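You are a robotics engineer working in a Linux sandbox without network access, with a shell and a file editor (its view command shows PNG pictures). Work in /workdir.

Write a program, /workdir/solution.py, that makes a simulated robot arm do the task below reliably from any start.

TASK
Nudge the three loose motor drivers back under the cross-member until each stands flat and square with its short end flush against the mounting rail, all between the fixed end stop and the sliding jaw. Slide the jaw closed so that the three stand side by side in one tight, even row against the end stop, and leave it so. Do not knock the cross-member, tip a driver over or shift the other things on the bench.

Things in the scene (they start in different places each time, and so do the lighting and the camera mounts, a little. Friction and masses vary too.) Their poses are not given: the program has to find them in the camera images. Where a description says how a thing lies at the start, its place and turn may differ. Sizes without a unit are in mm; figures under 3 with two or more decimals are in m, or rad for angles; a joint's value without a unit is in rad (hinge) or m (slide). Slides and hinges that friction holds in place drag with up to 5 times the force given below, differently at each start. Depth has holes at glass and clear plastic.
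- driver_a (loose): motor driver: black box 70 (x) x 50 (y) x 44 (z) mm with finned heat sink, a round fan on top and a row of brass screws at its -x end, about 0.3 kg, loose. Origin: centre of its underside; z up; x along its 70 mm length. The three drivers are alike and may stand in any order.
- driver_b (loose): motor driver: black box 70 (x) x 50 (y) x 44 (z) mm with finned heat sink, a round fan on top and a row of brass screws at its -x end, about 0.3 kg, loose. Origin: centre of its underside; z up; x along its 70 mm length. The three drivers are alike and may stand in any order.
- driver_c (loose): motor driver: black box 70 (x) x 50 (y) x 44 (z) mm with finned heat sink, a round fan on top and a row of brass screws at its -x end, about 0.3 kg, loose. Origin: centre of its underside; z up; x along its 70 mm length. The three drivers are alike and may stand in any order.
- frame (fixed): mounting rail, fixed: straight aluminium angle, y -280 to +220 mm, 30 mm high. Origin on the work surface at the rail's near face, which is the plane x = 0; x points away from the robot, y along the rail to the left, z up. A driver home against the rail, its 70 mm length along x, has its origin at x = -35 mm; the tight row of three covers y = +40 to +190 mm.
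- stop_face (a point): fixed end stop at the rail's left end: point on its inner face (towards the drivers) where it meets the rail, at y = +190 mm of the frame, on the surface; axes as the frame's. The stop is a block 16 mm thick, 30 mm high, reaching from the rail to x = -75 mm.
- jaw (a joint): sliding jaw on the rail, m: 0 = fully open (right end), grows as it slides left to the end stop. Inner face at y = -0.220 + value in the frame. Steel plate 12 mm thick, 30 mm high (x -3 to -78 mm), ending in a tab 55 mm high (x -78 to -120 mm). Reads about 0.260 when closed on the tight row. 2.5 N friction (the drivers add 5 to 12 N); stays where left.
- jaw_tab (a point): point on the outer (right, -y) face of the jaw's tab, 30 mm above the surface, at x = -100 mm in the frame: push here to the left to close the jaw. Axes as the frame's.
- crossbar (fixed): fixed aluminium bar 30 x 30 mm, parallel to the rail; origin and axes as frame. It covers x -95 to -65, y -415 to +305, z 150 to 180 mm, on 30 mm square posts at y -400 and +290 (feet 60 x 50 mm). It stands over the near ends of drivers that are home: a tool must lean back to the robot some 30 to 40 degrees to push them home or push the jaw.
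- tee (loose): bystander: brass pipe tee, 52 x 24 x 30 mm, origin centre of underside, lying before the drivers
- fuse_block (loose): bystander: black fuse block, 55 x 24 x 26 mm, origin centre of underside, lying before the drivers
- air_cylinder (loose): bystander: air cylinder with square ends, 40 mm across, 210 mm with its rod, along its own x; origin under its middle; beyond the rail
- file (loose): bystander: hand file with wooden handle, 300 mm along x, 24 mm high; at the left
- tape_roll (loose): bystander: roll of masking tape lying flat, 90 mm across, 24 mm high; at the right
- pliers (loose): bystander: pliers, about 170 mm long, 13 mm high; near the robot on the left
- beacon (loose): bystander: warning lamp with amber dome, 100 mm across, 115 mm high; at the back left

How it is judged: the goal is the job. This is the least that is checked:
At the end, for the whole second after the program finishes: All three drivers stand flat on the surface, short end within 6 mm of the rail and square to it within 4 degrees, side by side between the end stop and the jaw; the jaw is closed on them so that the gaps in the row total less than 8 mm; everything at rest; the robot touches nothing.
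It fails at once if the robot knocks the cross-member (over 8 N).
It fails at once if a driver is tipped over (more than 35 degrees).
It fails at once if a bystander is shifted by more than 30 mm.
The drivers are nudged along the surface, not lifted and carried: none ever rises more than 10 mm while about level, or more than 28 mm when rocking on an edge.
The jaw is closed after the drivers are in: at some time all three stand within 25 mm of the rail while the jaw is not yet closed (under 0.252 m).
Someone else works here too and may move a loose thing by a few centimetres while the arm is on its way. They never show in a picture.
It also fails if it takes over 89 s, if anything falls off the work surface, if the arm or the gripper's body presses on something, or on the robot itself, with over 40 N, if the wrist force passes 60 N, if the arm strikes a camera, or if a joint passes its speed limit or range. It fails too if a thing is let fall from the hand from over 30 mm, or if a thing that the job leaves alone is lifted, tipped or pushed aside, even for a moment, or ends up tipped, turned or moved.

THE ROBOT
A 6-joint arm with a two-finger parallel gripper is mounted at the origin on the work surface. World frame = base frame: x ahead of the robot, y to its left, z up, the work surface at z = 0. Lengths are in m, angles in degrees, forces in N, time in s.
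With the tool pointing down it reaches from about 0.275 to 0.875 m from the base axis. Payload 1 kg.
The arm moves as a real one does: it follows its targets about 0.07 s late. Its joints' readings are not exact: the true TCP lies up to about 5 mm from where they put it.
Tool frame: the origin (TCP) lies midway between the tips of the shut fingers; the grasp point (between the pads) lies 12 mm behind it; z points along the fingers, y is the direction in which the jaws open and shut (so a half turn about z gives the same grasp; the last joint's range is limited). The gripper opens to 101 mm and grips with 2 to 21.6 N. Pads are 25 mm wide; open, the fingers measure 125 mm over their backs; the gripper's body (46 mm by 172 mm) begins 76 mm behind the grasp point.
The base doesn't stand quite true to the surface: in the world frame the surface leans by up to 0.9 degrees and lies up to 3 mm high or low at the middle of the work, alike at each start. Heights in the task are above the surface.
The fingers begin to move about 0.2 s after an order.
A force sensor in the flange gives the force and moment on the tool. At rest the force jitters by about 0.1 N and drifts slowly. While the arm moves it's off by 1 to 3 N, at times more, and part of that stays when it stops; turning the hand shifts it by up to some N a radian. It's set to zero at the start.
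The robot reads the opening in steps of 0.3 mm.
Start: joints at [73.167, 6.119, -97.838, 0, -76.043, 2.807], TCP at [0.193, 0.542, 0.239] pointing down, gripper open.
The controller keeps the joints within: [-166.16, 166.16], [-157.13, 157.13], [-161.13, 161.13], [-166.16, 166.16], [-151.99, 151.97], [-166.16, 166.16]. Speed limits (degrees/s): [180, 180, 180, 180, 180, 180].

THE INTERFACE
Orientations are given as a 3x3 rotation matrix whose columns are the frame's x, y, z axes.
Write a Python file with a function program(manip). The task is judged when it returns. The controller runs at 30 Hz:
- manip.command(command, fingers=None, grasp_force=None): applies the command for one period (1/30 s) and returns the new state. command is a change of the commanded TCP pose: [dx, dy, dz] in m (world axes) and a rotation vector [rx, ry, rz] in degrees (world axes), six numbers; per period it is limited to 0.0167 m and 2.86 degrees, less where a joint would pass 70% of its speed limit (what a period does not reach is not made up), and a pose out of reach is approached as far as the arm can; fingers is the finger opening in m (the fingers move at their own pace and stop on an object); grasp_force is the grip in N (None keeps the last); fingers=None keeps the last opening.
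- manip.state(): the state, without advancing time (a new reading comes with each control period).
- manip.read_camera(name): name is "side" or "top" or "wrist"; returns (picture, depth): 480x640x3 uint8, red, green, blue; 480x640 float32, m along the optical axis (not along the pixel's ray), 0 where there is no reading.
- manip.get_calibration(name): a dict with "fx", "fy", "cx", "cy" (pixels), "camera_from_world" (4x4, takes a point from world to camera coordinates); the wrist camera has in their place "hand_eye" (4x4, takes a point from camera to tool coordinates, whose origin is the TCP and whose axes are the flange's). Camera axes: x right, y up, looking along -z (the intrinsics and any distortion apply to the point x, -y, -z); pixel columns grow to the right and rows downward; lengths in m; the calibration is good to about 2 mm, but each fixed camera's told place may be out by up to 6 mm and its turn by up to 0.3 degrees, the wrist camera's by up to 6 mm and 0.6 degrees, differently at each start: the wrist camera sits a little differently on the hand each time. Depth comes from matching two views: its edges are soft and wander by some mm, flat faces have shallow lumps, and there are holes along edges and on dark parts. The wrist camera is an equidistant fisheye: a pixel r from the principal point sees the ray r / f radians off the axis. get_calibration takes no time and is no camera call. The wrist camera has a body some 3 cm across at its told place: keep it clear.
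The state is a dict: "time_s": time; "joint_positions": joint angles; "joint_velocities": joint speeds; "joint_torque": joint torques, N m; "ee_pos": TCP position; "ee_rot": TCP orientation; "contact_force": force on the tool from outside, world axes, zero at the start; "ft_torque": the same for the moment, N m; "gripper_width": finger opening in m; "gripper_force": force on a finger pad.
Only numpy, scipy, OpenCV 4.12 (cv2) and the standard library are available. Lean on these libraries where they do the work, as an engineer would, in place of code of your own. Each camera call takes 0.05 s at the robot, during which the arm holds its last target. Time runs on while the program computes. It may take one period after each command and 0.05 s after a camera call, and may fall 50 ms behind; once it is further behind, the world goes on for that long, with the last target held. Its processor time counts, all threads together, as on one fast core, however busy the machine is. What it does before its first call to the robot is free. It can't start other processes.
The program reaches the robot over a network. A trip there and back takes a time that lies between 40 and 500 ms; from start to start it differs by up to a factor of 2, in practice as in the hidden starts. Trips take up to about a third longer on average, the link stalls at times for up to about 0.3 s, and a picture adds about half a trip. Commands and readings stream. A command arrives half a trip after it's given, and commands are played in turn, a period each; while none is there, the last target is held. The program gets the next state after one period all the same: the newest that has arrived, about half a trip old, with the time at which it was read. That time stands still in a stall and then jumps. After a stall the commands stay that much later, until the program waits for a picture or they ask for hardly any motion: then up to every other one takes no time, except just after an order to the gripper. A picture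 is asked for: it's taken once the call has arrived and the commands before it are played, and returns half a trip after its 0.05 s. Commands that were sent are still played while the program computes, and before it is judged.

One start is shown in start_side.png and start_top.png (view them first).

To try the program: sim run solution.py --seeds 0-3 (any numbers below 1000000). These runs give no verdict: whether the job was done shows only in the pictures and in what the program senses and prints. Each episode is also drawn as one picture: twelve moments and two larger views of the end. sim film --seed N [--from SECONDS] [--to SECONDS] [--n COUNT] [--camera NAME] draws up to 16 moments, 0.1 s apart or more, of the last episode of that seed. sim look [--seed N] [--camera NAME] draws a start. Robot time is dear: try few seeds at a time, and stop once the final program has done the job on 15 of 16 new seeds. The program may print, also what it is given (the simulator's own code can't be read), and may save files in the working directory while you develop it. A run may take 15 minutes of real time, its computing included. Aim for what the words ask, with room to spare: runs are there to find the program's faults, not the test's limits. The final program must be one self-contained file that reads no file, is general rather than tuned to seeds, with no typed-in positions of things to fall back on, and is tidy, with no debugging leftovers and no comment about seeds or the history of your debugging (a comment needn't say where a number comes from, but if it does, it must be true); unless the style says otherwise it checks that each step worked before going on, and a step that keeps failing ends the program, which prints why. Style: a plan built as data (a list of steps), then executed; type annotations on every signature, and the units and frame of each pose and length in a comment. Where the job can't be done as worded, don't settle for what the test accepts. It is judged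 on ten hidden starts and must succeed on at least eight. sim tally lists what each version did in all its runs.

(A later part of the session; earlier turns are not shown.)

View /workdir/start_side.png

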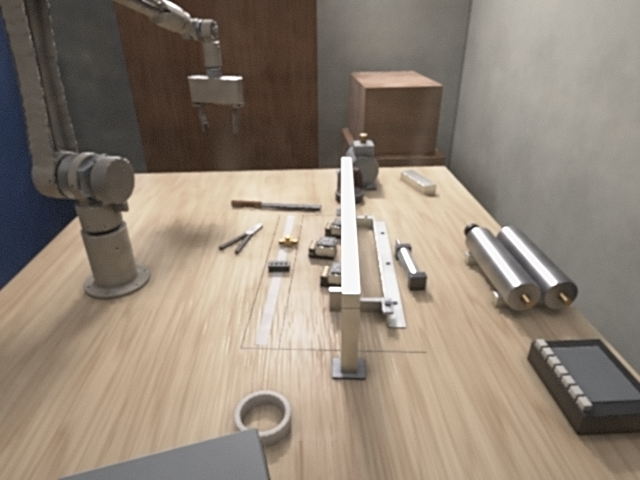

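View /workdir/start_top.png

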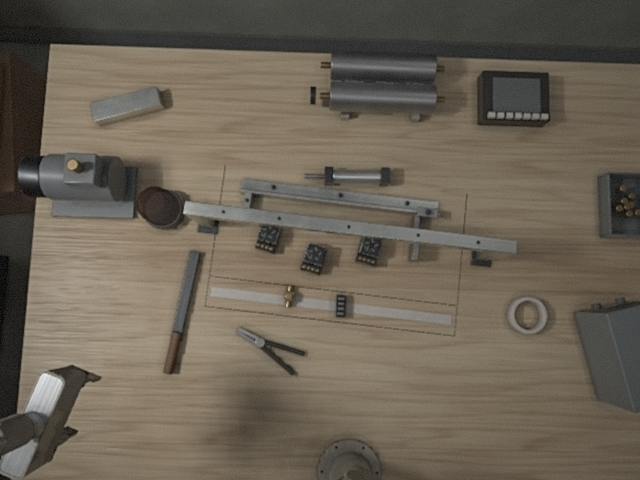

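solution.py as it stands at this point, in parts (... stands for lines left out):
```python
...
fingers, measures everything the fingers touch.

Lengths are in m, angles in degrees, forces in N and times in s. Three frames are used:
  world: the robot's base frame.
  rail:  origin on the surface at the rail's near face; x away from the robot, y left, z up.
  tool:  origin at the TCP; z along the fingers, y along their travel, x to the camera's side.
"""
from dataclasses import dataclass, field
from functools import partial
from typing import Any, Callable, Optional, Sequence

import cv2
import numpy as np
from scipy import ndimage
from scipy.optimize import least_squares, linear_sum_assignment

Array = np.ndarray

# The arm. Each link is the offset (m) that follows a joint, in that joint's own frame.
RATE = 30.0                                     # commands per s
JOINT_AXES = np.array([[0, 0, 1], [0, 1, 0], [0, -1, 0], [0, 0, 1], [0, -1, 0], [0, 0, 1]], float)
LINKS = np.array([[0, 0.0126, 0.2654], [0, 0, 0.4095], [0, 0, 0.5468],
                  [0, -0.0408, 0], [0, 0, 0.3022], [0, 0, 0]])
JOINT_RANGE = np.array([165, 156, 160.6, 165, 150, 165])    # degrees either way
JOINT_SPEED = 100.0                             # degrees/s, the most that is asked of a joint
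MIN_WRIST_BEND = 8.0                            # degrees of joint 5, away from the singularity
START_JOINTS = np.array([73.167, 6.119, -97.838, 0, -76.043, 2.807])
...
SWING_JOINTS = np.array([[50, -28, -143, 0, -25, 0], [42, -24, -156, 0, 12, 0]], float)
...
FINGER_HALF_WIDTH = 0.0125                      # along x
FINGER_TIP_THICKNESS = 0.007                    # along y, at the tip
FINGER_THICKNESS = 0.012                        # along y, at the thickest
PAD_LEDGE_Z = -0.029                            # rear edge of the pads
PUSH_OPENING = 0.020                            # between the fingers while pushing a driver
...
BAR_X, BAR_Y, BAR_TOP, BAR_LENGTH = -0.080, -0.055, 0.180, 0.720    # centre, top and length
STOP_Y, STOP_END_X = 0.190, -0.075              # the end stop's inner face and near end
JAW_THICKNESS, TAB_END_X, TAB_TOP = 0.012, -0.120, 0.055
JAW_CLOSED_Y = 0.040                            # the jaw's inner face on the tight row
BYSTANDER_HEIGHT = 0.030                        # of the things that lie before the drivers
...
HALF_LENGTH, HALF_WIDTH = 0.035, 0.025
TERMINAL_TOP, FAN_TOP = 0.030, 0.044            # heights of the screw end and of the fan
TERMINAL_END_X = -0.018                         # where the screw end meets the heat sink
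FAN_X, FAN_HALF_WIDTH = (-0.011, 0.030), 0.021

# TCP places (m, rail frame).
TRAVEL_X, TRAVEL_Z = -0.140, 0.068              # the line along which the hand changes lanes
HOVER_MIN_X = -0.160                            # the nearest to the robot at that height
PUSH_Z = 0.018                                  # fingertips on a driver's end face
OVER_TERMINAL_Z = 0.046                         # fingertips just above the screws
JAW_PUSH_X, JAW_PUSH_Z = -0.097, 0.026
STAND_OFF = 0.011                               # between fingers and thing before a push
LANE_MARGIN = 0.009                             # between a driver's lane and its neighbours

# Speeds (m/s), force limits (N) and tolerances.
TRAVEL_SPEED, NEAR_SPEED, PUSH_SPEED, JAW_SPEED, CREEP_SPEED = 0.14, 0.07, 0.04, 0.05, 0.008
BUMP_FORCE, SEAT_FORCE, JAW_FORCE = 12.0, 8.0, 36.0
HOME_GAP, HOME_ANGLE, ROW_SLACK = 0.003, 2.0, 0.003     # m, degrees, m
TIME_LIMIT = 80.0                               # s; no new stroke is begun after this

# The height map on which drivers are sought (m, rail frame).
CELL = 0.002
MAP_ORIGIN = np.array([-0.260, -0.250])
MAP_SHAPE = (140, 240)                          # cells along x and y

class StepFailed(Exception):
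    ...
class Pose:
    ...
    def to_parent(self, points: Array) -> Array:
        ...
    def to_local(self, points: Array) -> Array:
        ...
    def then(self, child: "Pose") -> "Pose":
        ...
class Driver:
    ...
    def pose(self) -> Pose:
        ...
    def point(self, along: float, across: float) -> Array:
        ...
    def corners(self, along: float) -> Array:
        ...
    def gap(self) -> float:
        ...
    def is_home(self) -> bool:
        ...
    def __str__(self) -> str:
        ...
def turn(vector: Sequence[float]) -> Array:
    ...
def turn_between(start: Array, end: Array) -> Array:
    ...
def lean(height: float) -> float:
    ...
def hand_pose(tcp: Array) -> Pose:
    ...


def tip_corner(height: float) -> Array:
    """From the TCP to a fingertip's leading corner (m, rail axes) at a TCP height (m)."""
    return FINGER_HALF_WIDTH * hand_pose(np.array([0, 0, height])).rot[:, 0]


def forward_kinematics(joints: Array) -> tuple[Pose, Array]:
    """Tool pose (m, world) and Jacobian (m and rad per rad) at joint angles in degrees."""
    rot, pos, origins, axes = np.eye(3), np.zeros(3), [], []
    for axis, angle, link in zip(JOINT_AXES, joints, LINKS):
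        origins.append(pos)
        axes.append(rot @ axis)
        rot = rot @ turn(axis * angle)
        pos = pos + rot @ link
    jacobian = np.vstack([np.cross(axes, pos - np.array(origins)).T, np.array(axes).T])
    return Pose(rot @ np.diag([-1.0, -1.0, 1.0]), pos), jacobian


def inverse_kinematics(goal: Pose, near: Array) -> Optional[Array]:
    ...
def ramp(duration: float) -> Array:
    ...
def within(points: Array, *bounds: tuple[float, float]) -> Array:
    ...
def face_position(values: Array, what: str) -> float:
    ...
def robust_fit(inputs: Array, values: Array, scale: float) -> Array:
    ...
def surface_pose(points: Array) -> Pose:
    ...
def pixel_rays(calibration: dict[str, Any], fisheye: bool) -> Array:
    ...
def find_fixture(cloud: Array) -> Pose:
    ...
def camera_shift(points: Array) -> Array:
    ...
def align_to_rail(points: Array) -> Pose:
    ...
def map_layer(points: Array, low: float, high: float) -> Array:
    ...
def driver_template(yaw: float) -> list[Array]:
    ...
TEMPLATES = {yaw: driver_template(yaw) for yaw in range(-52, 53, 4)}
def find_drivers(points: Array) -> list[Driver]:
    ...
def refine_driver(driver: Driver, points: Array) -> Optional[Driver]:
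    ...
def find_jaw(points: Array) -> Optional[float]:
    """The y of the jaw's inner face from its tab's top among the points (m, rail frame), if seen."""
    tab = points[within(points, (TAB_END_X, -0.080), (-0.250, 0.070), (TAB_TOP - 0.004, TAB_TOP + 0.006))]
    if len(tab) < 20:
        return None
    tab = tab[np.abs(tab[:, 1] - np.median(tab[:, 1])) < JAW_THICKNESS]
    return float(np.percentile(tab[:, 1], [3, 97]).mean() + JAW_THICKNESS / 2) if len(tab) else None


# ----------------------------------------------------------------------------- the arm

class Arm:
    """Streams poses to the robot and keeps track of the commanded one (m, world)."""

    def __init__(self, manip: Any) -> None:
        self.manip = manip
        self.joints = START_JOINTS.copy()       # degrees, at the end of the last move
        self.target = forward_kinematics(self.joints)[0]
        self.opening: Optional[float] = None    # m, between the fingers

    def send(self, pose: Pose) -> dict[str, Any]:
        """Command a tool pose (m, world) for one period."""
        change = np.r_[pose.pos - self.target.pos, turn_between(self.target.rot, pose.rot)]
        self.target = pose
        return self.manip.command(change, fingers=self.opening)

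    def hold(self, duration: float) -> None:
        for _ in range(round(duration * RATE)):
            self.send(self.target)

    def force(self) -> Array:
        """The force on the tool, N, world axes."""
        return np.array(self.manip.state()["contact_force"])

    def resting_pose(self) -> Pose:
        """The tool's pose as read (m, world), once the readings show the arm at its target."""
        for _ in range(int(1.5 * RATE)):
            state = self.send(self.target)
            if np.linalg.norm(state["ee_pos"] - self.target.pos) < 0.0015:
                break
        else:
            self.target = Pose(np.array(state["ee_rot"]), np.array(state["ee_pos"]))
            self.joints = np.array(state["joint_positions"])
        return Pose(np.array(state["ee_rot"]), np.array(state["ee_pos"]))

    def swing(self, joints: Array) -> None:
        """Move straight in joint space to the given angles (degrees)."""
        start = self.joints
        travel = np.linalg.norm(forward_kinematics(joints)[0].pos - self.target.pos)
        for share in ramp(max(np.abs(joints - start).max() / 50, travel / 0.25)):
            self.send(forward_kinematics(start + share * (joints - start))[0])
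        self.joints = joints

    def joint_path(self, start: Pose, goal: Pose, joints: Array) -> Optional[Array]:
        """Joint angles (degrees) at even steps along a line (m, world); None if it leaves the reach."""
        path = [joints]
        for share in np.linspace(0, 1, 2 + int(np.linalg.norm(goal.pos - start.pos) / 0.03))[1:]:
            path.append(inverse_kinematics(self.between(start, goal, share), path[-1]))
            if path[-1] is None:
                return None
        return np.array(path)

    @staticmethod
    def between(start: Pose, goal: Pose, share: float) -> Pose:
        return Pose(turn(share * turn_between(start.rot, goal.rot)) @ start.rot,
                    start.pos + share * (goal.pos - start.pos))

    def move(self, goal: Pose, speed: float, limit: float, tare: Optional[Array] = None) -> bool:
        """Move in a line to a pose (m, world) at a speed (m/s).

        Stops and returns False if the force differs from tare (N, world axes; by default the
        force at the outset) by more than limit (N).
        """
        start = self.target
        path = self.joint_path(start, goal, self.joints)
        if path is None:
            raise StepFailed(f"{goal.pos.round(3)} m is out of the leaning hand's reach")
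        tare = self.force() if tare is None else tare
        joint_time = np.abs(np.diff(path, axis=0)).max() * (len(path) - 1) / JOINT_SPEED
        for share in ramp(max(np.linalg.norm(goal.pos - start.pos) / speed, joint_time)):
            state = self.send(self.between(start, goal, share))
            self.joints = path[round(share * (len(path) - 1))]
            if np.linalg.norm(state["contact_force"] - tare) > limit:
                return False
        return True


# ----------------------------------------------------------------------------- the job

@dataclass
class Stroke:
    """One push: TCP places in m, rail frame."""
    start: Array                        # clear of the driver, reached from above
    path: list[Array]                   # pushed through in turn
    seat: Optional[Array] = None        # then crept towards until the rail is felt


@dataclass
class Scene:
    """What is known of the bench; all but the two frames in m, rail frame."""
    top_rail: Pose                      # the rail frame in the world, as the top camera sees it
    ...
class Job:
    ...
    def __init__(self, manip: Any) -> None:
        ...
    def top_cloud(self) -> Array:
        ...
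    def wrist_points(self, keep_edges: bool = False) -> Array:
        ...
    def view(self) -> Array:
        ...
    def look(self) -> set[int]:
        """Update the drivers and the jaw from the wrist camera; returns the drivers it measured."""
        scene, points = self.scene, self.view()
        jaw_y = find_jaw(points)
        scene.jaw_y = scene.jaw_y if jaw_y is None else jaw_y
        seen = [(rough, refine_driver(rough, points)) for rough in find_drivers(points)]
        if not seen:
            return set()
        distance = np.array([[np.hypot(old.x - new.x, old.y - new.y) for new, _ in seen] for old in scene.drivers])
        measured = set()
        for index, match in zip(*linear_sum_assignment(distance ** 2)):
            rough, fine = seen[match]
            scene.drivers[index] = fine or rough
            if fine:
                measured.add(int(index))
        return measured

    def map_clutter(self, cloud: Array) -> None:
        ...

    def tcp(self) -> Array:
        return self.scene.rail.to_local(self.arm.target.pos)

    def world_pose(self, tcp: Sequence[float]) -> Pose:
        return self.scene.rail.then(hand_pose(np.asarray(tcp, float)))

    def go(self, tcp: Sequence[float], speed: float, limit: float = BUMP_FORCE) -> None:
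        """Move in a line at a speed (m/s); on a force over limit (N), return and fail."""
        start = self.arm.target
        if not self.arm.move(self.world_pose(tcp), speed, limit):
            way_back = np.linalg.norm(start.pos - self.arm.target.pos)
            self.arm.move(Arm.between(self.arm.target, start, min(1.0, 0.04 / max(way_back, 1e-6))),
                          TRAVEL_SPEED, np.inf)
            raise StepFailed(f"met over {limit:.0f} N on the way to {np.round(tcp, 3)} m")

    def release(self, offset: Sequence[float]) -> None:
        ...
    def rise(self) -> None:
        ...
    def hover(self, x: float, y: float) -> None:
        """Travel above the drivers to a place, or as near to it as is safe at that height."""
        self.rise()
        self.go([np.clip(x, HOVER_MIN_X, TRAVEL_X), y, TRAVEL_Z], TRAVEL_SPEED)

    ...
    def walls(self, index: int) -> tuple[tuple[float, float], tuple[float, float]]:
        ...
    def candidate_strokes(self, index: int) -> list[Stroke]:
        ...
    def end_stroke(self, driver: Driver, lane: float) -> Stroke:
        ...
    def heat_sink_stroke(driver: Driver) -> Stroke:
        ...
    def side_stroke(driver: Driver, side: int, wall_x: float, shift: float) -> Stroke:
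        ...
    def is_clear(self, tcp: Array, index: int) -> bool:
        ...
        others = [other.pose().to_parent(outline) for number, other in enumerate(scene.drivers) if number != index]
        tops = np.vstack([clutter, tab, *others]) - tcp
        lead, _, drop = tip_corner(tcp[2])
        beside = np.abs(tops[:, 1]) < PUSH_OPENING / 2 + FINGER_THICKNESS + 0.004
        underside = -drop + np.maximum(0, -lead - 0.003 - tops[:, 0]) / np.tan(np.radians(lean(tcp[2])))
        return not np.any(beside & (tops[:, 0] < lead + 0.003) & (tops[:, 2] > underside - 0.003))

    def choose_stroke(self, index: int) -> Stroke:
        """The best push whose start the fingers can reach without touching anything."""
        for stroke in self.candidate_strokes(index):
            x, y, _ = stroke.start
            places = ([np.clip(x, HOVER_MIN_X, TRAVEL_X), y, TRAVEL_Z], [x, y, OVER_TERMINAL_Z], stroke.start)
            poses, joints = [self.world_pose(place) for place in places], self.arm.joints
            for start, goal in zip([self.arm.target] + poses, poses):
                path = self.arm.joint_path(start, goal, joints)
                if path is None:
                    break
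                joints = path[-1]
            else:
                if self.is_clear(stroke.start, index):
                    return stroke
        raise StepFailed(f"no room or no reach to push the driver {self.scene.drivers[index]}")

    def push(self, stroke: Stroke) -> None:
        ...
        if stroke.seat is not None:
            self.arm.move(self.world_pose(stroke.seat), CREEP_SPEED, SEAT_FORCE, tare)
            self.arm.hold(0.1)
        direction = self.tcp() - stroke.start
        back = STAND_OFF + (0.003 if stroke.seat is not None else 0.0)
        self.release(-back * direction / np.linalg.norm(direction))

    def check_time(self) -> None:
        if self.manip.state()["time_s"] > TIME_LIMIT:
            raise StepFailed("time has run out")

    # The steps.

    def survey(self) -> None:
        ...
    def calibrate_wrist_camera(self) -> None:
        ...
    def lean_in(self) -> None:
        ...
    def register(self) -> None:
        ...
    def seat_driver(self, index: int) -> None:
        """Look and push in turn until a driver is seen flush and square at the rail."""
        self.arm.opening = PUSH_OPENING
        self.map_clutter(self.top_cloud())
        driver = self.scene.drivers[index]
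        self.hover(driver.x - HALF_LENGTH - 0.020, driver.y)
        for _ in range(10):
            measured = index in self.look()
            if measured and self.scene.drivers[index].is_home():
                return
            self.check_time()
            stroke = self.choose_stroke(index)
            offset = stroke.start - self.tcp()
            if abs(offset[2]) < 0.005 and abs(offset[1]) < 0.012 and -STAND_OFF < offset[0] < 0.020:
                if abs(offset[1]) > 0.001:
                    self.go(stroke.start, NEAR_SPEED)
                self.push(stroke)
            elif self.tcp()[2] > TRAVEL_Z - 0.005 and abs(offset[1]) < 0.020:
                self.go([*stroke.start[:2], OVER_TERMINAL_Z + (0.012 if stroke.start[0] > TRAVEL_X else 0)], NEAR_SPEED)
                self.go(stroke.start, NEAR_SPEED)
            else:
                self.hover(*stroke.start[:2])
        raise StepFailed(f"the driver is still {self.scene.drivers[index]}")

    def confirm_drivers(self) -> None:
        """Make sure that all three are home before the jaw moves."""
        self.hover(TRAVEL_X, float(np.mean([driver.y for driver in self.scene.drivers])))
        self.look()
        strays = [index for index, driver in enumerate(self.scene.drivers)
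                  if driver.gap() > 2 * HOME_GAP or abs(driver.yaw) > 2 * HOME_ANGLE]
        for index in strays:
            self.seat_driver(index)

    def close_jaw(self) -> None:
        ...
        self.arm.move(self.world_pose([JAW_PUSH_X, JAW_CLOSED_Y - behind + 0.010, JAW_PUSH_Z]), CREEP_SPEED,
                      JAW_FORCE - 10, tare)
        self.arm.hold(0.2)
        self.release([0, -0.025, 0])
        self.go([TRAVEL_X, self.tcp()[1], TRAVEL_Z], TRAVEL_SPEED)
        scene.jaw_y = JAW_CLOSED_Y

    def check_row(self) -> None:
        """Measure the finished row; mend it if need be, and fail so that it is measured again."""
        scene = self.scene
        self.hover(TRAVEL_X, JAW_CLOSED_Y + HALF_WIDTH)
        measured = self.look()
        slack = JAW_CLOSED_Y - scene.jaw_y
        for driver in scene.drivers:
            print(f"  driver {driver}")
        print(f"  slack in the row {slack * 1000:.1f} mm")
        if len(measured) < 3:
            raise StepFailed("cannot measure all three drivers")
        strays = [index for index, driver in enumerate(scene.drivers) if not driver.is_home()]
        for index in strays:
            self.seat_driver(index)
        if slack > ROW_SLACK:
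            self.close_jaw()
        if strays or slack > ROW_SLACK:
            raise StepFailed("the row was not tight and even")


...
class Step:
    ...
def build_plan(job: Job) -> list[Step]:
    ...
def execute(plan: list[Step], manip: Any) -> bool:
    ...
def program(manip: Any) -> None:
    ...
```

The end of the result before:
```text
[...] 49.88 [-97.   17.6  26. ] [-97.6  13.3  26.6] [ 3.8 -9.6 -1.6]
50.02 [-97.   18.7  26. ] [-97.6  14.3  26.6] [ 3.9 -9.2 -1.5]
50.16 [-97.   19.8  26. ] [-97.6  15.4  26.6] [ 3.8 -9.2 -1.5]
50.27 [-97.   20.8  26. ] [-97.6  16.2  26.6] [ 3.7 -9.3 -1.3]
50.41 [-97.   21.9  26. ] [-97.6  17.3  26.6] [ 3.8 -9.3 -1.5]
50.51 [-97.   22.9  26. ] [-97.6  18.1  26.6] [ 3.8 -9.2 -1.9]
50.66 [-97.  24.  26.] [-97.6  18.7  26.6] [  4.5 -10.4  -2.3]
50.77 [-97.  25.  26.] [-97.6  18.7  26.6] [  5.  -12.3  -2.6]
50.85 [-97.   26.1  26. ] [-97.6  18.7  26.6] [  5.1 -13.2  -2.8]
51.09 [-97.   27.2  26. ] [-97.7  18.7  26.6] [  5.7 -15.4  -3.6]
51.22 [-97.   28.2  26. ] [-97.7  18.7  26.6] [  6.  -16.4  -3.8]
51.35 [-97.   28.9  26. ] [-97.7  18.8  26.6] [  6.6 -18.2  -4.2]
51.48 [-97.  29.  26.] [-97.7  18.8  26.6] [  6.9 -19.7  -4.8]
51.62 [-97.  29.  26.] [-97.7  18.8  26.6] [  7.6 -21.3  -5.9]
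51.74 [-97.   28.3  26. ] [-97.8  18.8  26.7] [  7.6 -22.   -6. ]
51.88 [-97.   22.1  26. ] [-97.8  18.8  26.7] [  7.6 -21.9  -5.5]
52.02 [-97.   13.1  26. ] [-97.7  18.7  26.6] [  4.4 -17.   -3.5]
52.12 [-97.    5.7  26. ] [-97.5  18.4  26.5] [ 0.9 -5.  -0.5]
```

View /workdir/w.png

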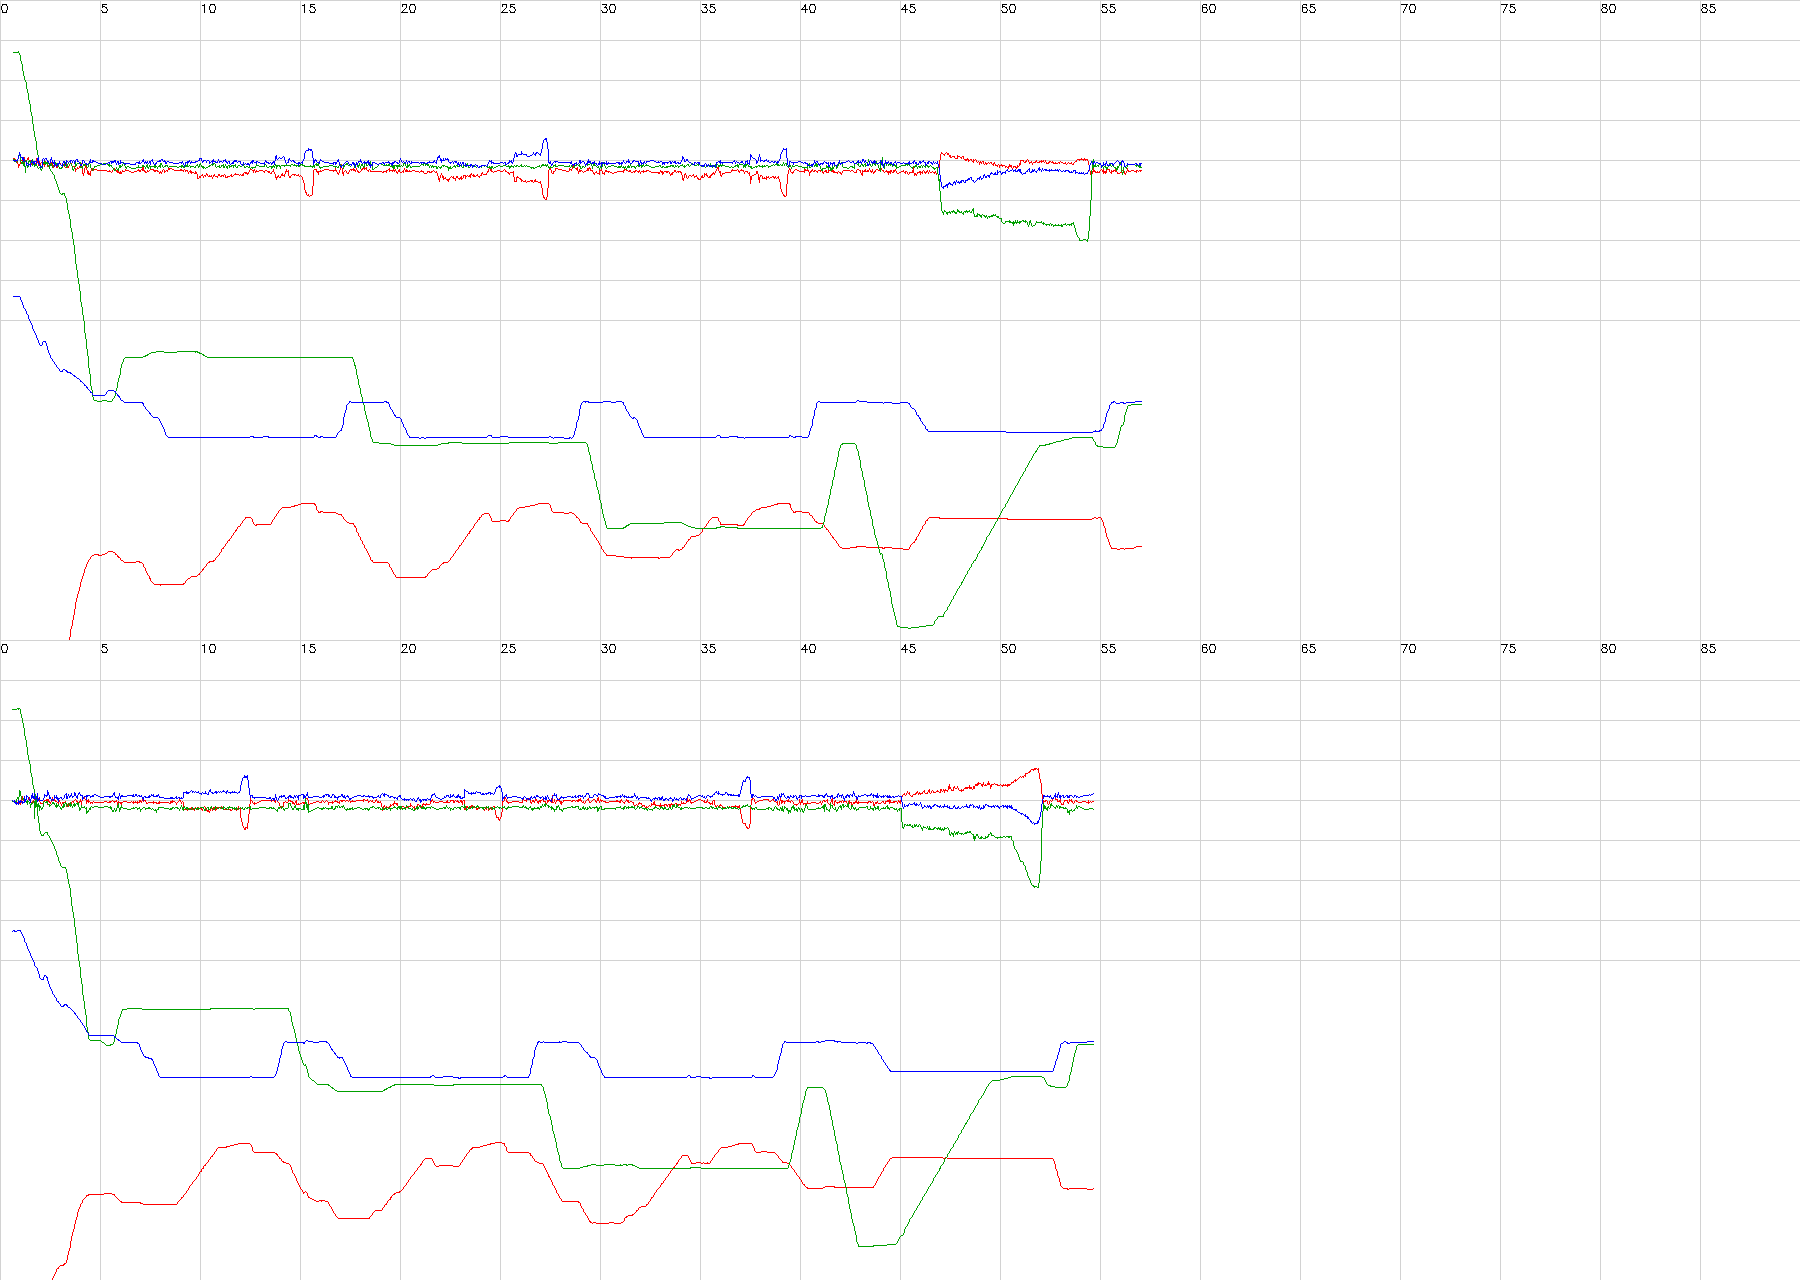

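```bash
cd /workdir; cat > ed.py <<'E'
s=open('solution.py').read()
def rep(a,b):
    global s
    assert s.count(a)==1,(s.count(a),a); s=s.replace(a,b)
def block(a,b,new):
    global s
    i=s.index(a);j=s.index(b,i);s=s[:i]+new+s[j:]
block('    def move(self, goal','\n\n# ----------------------------------------------------------------------------- the job','''    def move(self, goal: Pose, speed: float, stop: Optional[Callable[[State], bool]] = None) -> bool:
        """Move in a line to a pose (m, world) at a speed (m/s); False if stop cut the move short."""
        start = self.target
        path = self.joint_path(start, goal, self.joints)
        if path is None:
            raise StepFailed(f"{goal.pos.round(3)} m is out of the leaning hand's reach")
        joint_time = np.abs(np.diff(path, axis=0)).max() * (len(path) - 1) / JOINT_SPEED
        for share in ramp(max(np.linalg.norm(goal.pos - start.pos) / speed, joint_time)):
            state = self.send(self.between(start, goal, share))
            self.joints = path[round(share * (len(path) - 1))]
            if stop and stop(state):
                return False
        return True
''')
block('    def force(self)','    def resting_pose','''    def force_guard(self, limit: float) -> Callable[[State], bool]:
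        """A test of whether the force on the tool has changed by over limit (N) from now."""
        tare = np.array(self.manip.state()["contact_force"])
        return lambda state: bool(np.linalg.norm(state["contact_force"] - tare) > limit)

''')
rep('Array = np.ndarray\n','Array = np.ndarray\nState = dict[str, Any]\n')
rep('def send(self, pose: Pose) -> dict[str, Any]:','def send(self, pose: Pose) -> State:')
block('    def go(self','    def rise','''    def go(self, tcp: Sequence[float], speed: float) -> None:
        """Move in a line at a speed (m/s); on bumping into something, go back and fail."""
        start = self.tcp()
        if not self.arm.move(self.world_pose(tcp), speed, self.arm.force_guard(BUMP_FORCE)):
            way_back = start - self.tcp()
            self.release(way_back * min(1.0, 0.040 / max(np.linalg.norm(way_back), 1e-6)))
            raise StepFailed(f"bumped into something on the way to {np.round(tcp, 3)} m")

    def release(self, offset: Sequence[float]) -> None:
        """Move off a thing by an offset (m, rail axes), whatever the force."""
        self.arm.move(self.world_pose(self.tcp() + offset), TRAVEL_SPEED)

''')
rep('''        self.go([np.clip(x, HOVER_MIN_X, TRAVEL_X), y, TRAVEL_Z], TRAVEL_SPEED)
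''','''        self.go(hover_place(x, y), TRAVEL_SPEED)
''')
rep('''def forward_kinematics''','''def hover_place(x: float, y: float) -> Array:
    """The TCP place at travelling height that is as near above (x, y) as is safe; m, rail frame."""
    return np.array([np.clip(x, HOVER_MIN_X, TRAVEL_X), y, TRAVEL_Z])


def forward_kinematics''')
rep('"""Travel above the drivers to a place, or as near to it as is safe at that height."""','"""Travel above the drivers to a place."""')
rep('''until the rail is felt
''','''until the rail is felt

    def way_down(self) -> list[Array]:
        """The places that lead from travelling height to the start."""
        x, y, _ = self.start
        return [np.array([x, y, OVER_TERMINAL_Z if x < TRAVEL_X else TRAVEL_Z]), self.start]
''')
block('    def choose_stroke','    def check_time','''    def is_reachable(self, places: list[Array]) -> bool:
        """Whether the leaning hand can go from where it is through the places in turn."""
        pose, joints = self.arm.target, self.arm.joints
        for goal in map(self.world_pose, places):
            path = self.arm.joint_path(pose, goal, joints)
            if path is None:
                return False
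            pose, joints = goal, path[-1]
        return True

    def choose_stroke(self, index: int) -> Stroke:
        """The best push whose start the fingers can reach without touching anything."""
        for stroke in self.candidate_strokes(index):
            if self.is_clear(stroke.start, index) and self.is_reachable(
                    [hover_place(*stroke.start[:2]), *stroke.way_down()]):
                return stroke
        raise StepFailed(f"no room or no reach to push the driver {self.scene.drivers[index]}")

    def push(self, stroke: Stroke) -> None:
        """Carry out a stroke from its start and draw back a little."""
        seated = self.arm.force_guard(SEAT_FORCE)
        for place in stroke.path:
            self.go(place, PUSH_SPEED)
        if stroke.seat is not None:
            self.arm.move(self.world_pose(stroke.seat), CREEP_SPEED, seated)
            self.arm.hold(0.1)
        direction = self.tcp() - stroke.start
        back = STAND_OFF + (0.003 if stroke.seat is not None else 0.0)
        self.release(-back * direction / np.linalg.norm(direction))

    def slide_jaw(self) -> bool:
        """From beside the tab, push it until the row is squeezed; False if it jams before that.

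        The arm gives way under the load, so the end is judged by its readings, not its target.
        """
        closed = np.array([JAW_PUSH_X, JAW_CLOSED_Y - TCP_TO_JAW, JAW_PUSH_Z])
        jammed = self.arm.force_guard(JAW_FORCE)

        def nearly_closed(state: State) -> bool:
            return self.scene.rail.to_local(state["ee_pos"])[1] > closed[1] - ROW_SLACK

        self.arm.move(self.world_pose(closed), JAW_SPEED, jammed)
        self.arm.move(self.world_pose(self.tcp() + [0, 0.025, 0]), CREEP_SPEED,
                      lambda state: jammed(state) or nearly_closed(state))
        self.arm.move(self.world_pose(self.tcp() + [0, 2 * ROW_SLACK, 0]), CREEP_SPEED, jammed)
        self.arm.hold(0.2)
        reached = self.scene.rail.to_local(self.manip.state()["ee_pos"])[1]
        self.scene.jaw_y = min(reached + TCP_TO_JAW, JAW_CLOSED_Y)
        self.release([0, reached - self.tcp()[1] - STAND_OFF, 0])
        return self.scene.jaw_y > JAW_CLOSED_Y - 2 * ROW_SLACK

    def reseat(self, strays: list[int]) -> None:
        """Seat the given drivers, the one farthest from the rail first."""
        for index in sorted(strays, key=lambda number: -self.scene.drivers[number].gap()):
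            self.seat_driver(index)

''')
rep('''                self.go([*stroke.start[:2], OVER_TERMINAL_Z + (0.012 if stroke.start[0] > TRAVEL_X else 0)], NEAR_SPEED)
                self.go(stroke.start, NEAR_SPEED)
''','''                for place in stroke.way_down():
                    self.go(place, NEAR_SPEED)
''')
block('        strays = [index for index, driver in enumerate(self.scene.drivers)\n','    def check_row','''        self.reseat([index for index, driver in enumerate(self.scene.drivers) if not driver.is_home()])

    def close_jaw(self) -> None:
        """Push the jaw's tab to the left until the row is tight."""
        scene = self.scene
        self.check_time()
        self.rise()
        self.arm.opening = 0.0
        self.hover(TRAVEL_X, scene.jaw_y - TCP_TO_JAW - 0.020)
        jaw_y = find_jaw(self.view())
        if jaw_y is None:
            raise StepFailed("cannot see the jaw's tab")
        self.go([JAW_PUSH_X, jaw_y - TCP_TO_JAW - STAND_OFF - 0.003, JAW_PUSH_Z], NEAR_SPEED)
        closed = self.slide_jaw()
        self.go(hover_place(TRAVEL_X, self.tcp()[1]), TRAVEL_SPEED)
        scene.drivers = [replace(driver, y=max(driver.y, scene.jaw_y + (5 - 2 * index) * HALF_WIDTH))
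                         for index, driver in enumerate(scene.drivers)]
        if not closed:
            short = JAW_CLOSED_Y - scene.jaw_y
            self.confirm_drivers()
            raise StepFailed(f"the jaw stuck {short * 1000:.0f} mm short")

''')
rep('''        for index in strays:
            self.seat_driver(index)
        if slack''','''        self.reseat(strays)
        if slack''')
rep('import dataclass, field','import dataclass, field, replace')
rep('''STAND_OFF = 0.011 ''','''TCP_TO_JAW = 0.021                              # to the inner face, with shut fingers on the tab
STAND_OFF = 0.011 ''')
rep('''            scene.drivers[index] = fine or rough
            if fine:
                measured.add(int(index))
''','''            if distance[index, match] > MAX_JUMP:
                continue
            if fine:
                measured.add(int(index))
            if fine or distance[index, match] > 3 * CELL:
                scene.drivers[index] = fine or rough
''')
rep('''TIME_LIMIT =''','''MAX_JUMP = 0.120                                # m; a driver seen farther off is another one
TIME_LIMIT =''')
open('solution.py','w').write(s)
E
python3 ed.py; cat solution.py devtail.py > dev.py; sim run dev.py --seeds 4-7 | grep -v 'done at\|^      driver'
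```

```text
seed 4: ran (50.38 s, 1.42 s of it while the program computed)
  peaks (forces smoothed over 0.04 s; joint_speed as a share of its limit): {'wrist_N': 15.96, 'joint_speed': 0.35}
  printed:
       top [ 0.691 -0.033 -0.002] -6.0 63.0 132 0.0 | 89.3 16 -8.0 | 59.1 -104 4.0 jaw -181.3 cam [-0.7 -0.3 -6. ] trip 0.52
       t=6.7 tcp [-154.  132.   68.] *66.7 130 -2.2 | *91.1 14 -5.1 | *62.0 -104 4.5 jaw -181.3
       t=8.6 tcp [-156.  132.   18.] *66.6 130 -0.6 | *91.1 14 -4.8 |  62.0 -104 4.5 jaw -181.3
       t=13.3 tcp [-89. 130.  18.] *-0.3 130 0.3 |  91.1 14 -4.8 |  62.0 -104 4.5 jaw -181.3
       t=16.0 tcp [-159.   14.   69.] *-0.6 130 0.0 | *91.0 14 -6.0 | *61.4 -104 4.6 jaw -181.3
       t=18.1 tcp [-182.   18.   17.] *-0.3 130 1.4 | *91.1 14 -4.9 | *61.5 -104 4.4 jaw -179.9
       t=23.4 tcp [-88.  14.  19.] *-0.4 130 0.5 | *-0.3 14 0.4 |  61.5 -104 4.4 jaw -179.9
       t=26.1 tcp [-151. -104.   68.] *-1.0 130 -0.2 | *-0.5 14 0.1 | *61.3 -104 2.9 jaw -182.7
       t=27.9 tcp [-151. -106.   18.] *-0.3 130 -0.3 | *-0.2 14 0.8 | *61.5 -104 4.5 jaw -182.1
       t=32.5 tcp [ -88. -105.   18.]  -0.3 130 -0.3 | *-0.4 14 1.0 | *-0.3 -106 0.1 jaw -182.8
       t=35.0 tcp [-141.   13.   67.] *-0.6 130 -0.1 | *-0.4 14 0.5 | *-0.3 -104 -0.2 jaw -180.8
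       t=48.3 tcp [-142.   65.   68.] *0.0 164 0.0 | *0.0 114 -0.4 | *-0.1 66 0.4 jaw 40.8
      slack in the row -0.8 mm
    OK
    data/r6906_327.pkl rail shift [ 5.4  5.5 -0.3]
seed 5: ran (61.36 s, 1.7 s of it while the program computed)
  peaks (forces smoothed over 0.04 s; joint_speed as a share of its limit): {'wrist_N': 23.05, 'joint_speed': 0.38}
  printed:
       top [ 0.672  0.041 -0.002] -3.1 111.1 144 -20.0 | 87.8 24 12.0 | 91.1 -118 -20.0 jaw -215.1 cam [-3.1 -1.8 -4.8] trip 0.57
       t=7.0 tcp [-160.  144.   68.] *112.9 144 -10.8 | *92.4 18 13.3 |  91.1 -118 -20.0 jaw -215.1
       t=9.2 tcp [-204.  151.   18.] *113.2 142 -10.3 | *92.9 18 14.4 |  91.1 -118 -20.0 jaw -215.1
       t=14.2 tcp [-105.  143.   18.] *17.3 142 0.1 |  92.9 18 14.4 |  91.1 -118 -20.0 jaw -215.1
       t=17.3 tcp [-88. 142.  19.] *-0.1 142 0.0 |  92.9 18 14.4 |  91.1 -118 -20.0 jaw -215.1
       t=20.1 tcp [-161.   18.   68.] *0.4 142 -2.0 | *92.5 18 13.9 | *95.6 -120 -17.4 jaw -217.2
       t=22.1 tcp [-184.   10.   17.] *-0.1 140 -1.0 | *92.4 18 13.6 | *95.1 -118 -17.9 jaw -217.2
       t=26.1 tcp [-107.   17.   18.] *0.0 142 -0.1 | *18.6 18 -0.1 |  95.1 -118 -17.9 jaw -217.2
       t=29.3 tcp [-88.  18.  19.] *0.0 142 0.2 | *-0.1 18 -0.3 |  95.1 -118 -17.9 jaw -217.2
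       t=32.1 tcp [-161. -118.   67.] *0.3 142 -0.3 | *0.2 18 -0.9 |  95.1 -118 -17.9 jaw -218.4
       t=34.3 tcp [-186. -107.   17.] *-0.5 142 0.3 | *-0.0 18 -1.1 | *95.3 -118 -17.2 jaw -218.2
       t=38.4 tcp [-108. -117.   18.]  -0.5 142 0.3 | *0.0 16 -0.4 | *19.9 -118 0.0 jaw -218.4
       t=41.6 tcp [ -88. -118.   19.]  -0.5 142 0.3 | *-0.1 16 -0.3 | *0.1 -118 -0.1 jaw -218.6
       t=44.1 tcp [-141.   13.   68.] *0.0 142 -1.0 | *0.1 18 0.1 | *-0.3 -118 0.7 jaw -216.6
       t=59.4 tcp [-139.   65.   70.] *0.0 164 0.5 | *0.0 114 0.7 | *0.2 64 0.5 jaw 40.1
      slack in the row -0.1 mm
    OK
    data/r6717_406.pkl rail shift [2.  5.4 0.9]
seed 6: ran (58.13 s, 1.93 s of it while the program computed)
  peaks (forces smoothed over 0.04 s; joint_speed as a share of its limit): {'wrist_N': 25.86, 'joint_speed': 0.39}
  printed:
       top [ 0.667  0.005 -0.   ] -1.5 75.8 118 12.0 | 111.8 20 12.0 | 107.0 -126 0.0 jaw -186.8 cam [ 1.1 -2.   2.5] trip 0.6
       t=6.8 tcp [-160.  118.   68.] *79.0 116 14.9 | *115.1 18 10.6 |  107.0 -126 0.0 jaw -186.8
       t=8.7 tcp [-170.  107.   18.] *78.8 116 14.1 |  115.1 18 10.6 |  107.0 -126 0.0 jaw -186.8
       t=12.6 tcp [-107.  115.   18.] *19.2 116 0.4 |  115.1 18 10.6 |  107.0 -126 0.0 jaw -186.8
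       t=15.8 tcp [-89. 116.  18.] *-0.1 116 0.3 |  115.1 18 10.6 |  107.0 -126 0.0 jaw -186.8
       t=18.5 tcp [-159.   18.   69.] *0.2 116 0.7 | *116.0 20 12.0 | *112.8 -126 -3.4 jaw -186.6
       t=21.0 tcp [-208.   13.   16.] *0.0 116 -0.5 | *115.5 20 11.4 | *112.7 -126 -3.4 jaw -185.7
       t=25.7 tcp [-105.   19.   18.] *-0.0 116 -0.5 | *17.2 20 0.2 |  112.7 -126 -3.4 jaw -185.7
       t=28.9 tcp [-88.  20.  19.] *-0.2 116 0.3 | *-0.2 20 0.3 |  112.7 -126 -3.4 jaw -185.7
       t=31.8 tcp [-160. -126.   68.] *-0.6 116 -0.2 | *-0.3 20 -0.1 | *112.8 -126 -2.8 jaw -187.6
       t=34.0 tcp [-203. -124.   17.] *0.1 116 0.6 | *-0.3 20 -0.7 | *112.4 -126 -2.7 jaw -187.3
       t=39.8 tcp [ -88. -126.   19.]  0.1 116 0.6 | *0.1 18 0.3 | *-0.0 -126 0.1 jaw -188.4
       t=42.3 tcp [-141.    3.   68.] *-0.2 116 -0.2 | *-0.1 20 -0.8 | *-0.1 -126 0.4 jaw -186.6
       t=56.1 tcp [-141.   65.   68.] *-0.5 164 0.2 | *-0.3 114 -0.1 | *-0.1 64 -0.4 jaw 40.4
      slack in the row -0.4 mm
    OK
    data/r6671_48.pkl rail shift [ 2.8  5.3 -1.8]
seed 7: ran (56.58 s, 1.81 s of it while the program computed)
  peaks (forces smoothed over 0.04 s; joint_speed as a share of its limit): {'wrist_N': 20.15, 'joint_speed': 0.43}
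  printed:
       top [0.657 0.074 0.   ] -3.4 69.1 128 -4.0 | 95.0 4 0.0 | 57.1 -108 20.0 jaw -197.0 cam [ 1.3  1.4 -0.6] trip 0.58
       t=6.9 tcp [-159.  128.   67.] *72.2 126 -8.6 | *101.2 2 2.4 |  63.1 -110 20.0 jaw -197.0
       t=8.8 tcp [-163.  131.   18.] *71.8 126 -8.6 |  101.2 2 2.4 |  63.1 -110 20.0 jaw -197.0
       t=12.4 tcp [-104.  127.   18.] *16.3 128 0.5 |  101.2 2 2.4 |  63.1 -110 20.0 jaw -197.0
       t=15.5 tcp [-89. 128.  18.] *0.1 128 0.3 |  101.2 2 2.4 |  63.1 -110 20.0 jaw -197.0
       t=18.3 tcp [-160.    2.   70.] *-0.1 128 0.0 | *101.4 2 2.5 | *62.4 -110 18.3 jaw -198.4
       t=20.4 tcp [-192.    1.   17.] *0.1 128 0.3 | *101.5 4 2.6 | *62.7 -110 20.4 jaw -196.3
       t=26.1 tcp [-88.   4.  18.] *-0.3 128 0.4 | *0.1 2 0.4 |  62.7 -110 20.4 jaw -196.3
       t=28.8 tcp [-150. -110.   70.] *0.1 128 0.2 | *-0.2 4 -0.5 | *63.1 -108 19.1 jaw -198.8
       t=30.8 tcp [-155. -119.   17.] *-0.4 128 -0.4 | *-0.1 2 0.3 | *62.9 -108 19.7 jaw -198.2
       t=34.1 tcp [-108. -110.   19.]  -0.4 128 -0.4 | *-0.2 2 0.6 | *20.7 -110 0.3 jaw -198.4
       t=37.3 tcp [ -89. -110.   18.]  -0.4 128 -0.4 | *-0.2 4 -0.1 | *0.1 -110 0.3 jaw -198.6
       t=39.7 tcp [-141.    7.   67.] *-0.1 128 0.6 | *-0.2 4 0.1 | *0.3 -110 -0.2 jaw -198.3
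       t=54.5 tcp [-141.   64.   67.] *-0.3 162 0.1 | *-0.2 114 -0.2 | *0.1 64 0.7 jaw 39.8
      slack in the row 0.2 mm
    OK
    data/r6574_743.pkl rail shift [ 2.   4.1 -1.9]
seed 4 drawn, picture: /workdir/pics/film_12_4.png
seed 5 drawn, picture: /workdir/pics/film_12_5.png
seed 6 drawn, picture: /workdir/pics/film_12_6.png
seed 7 drawn, picture: /workdir/pics/film_12_7.png
4 run
```

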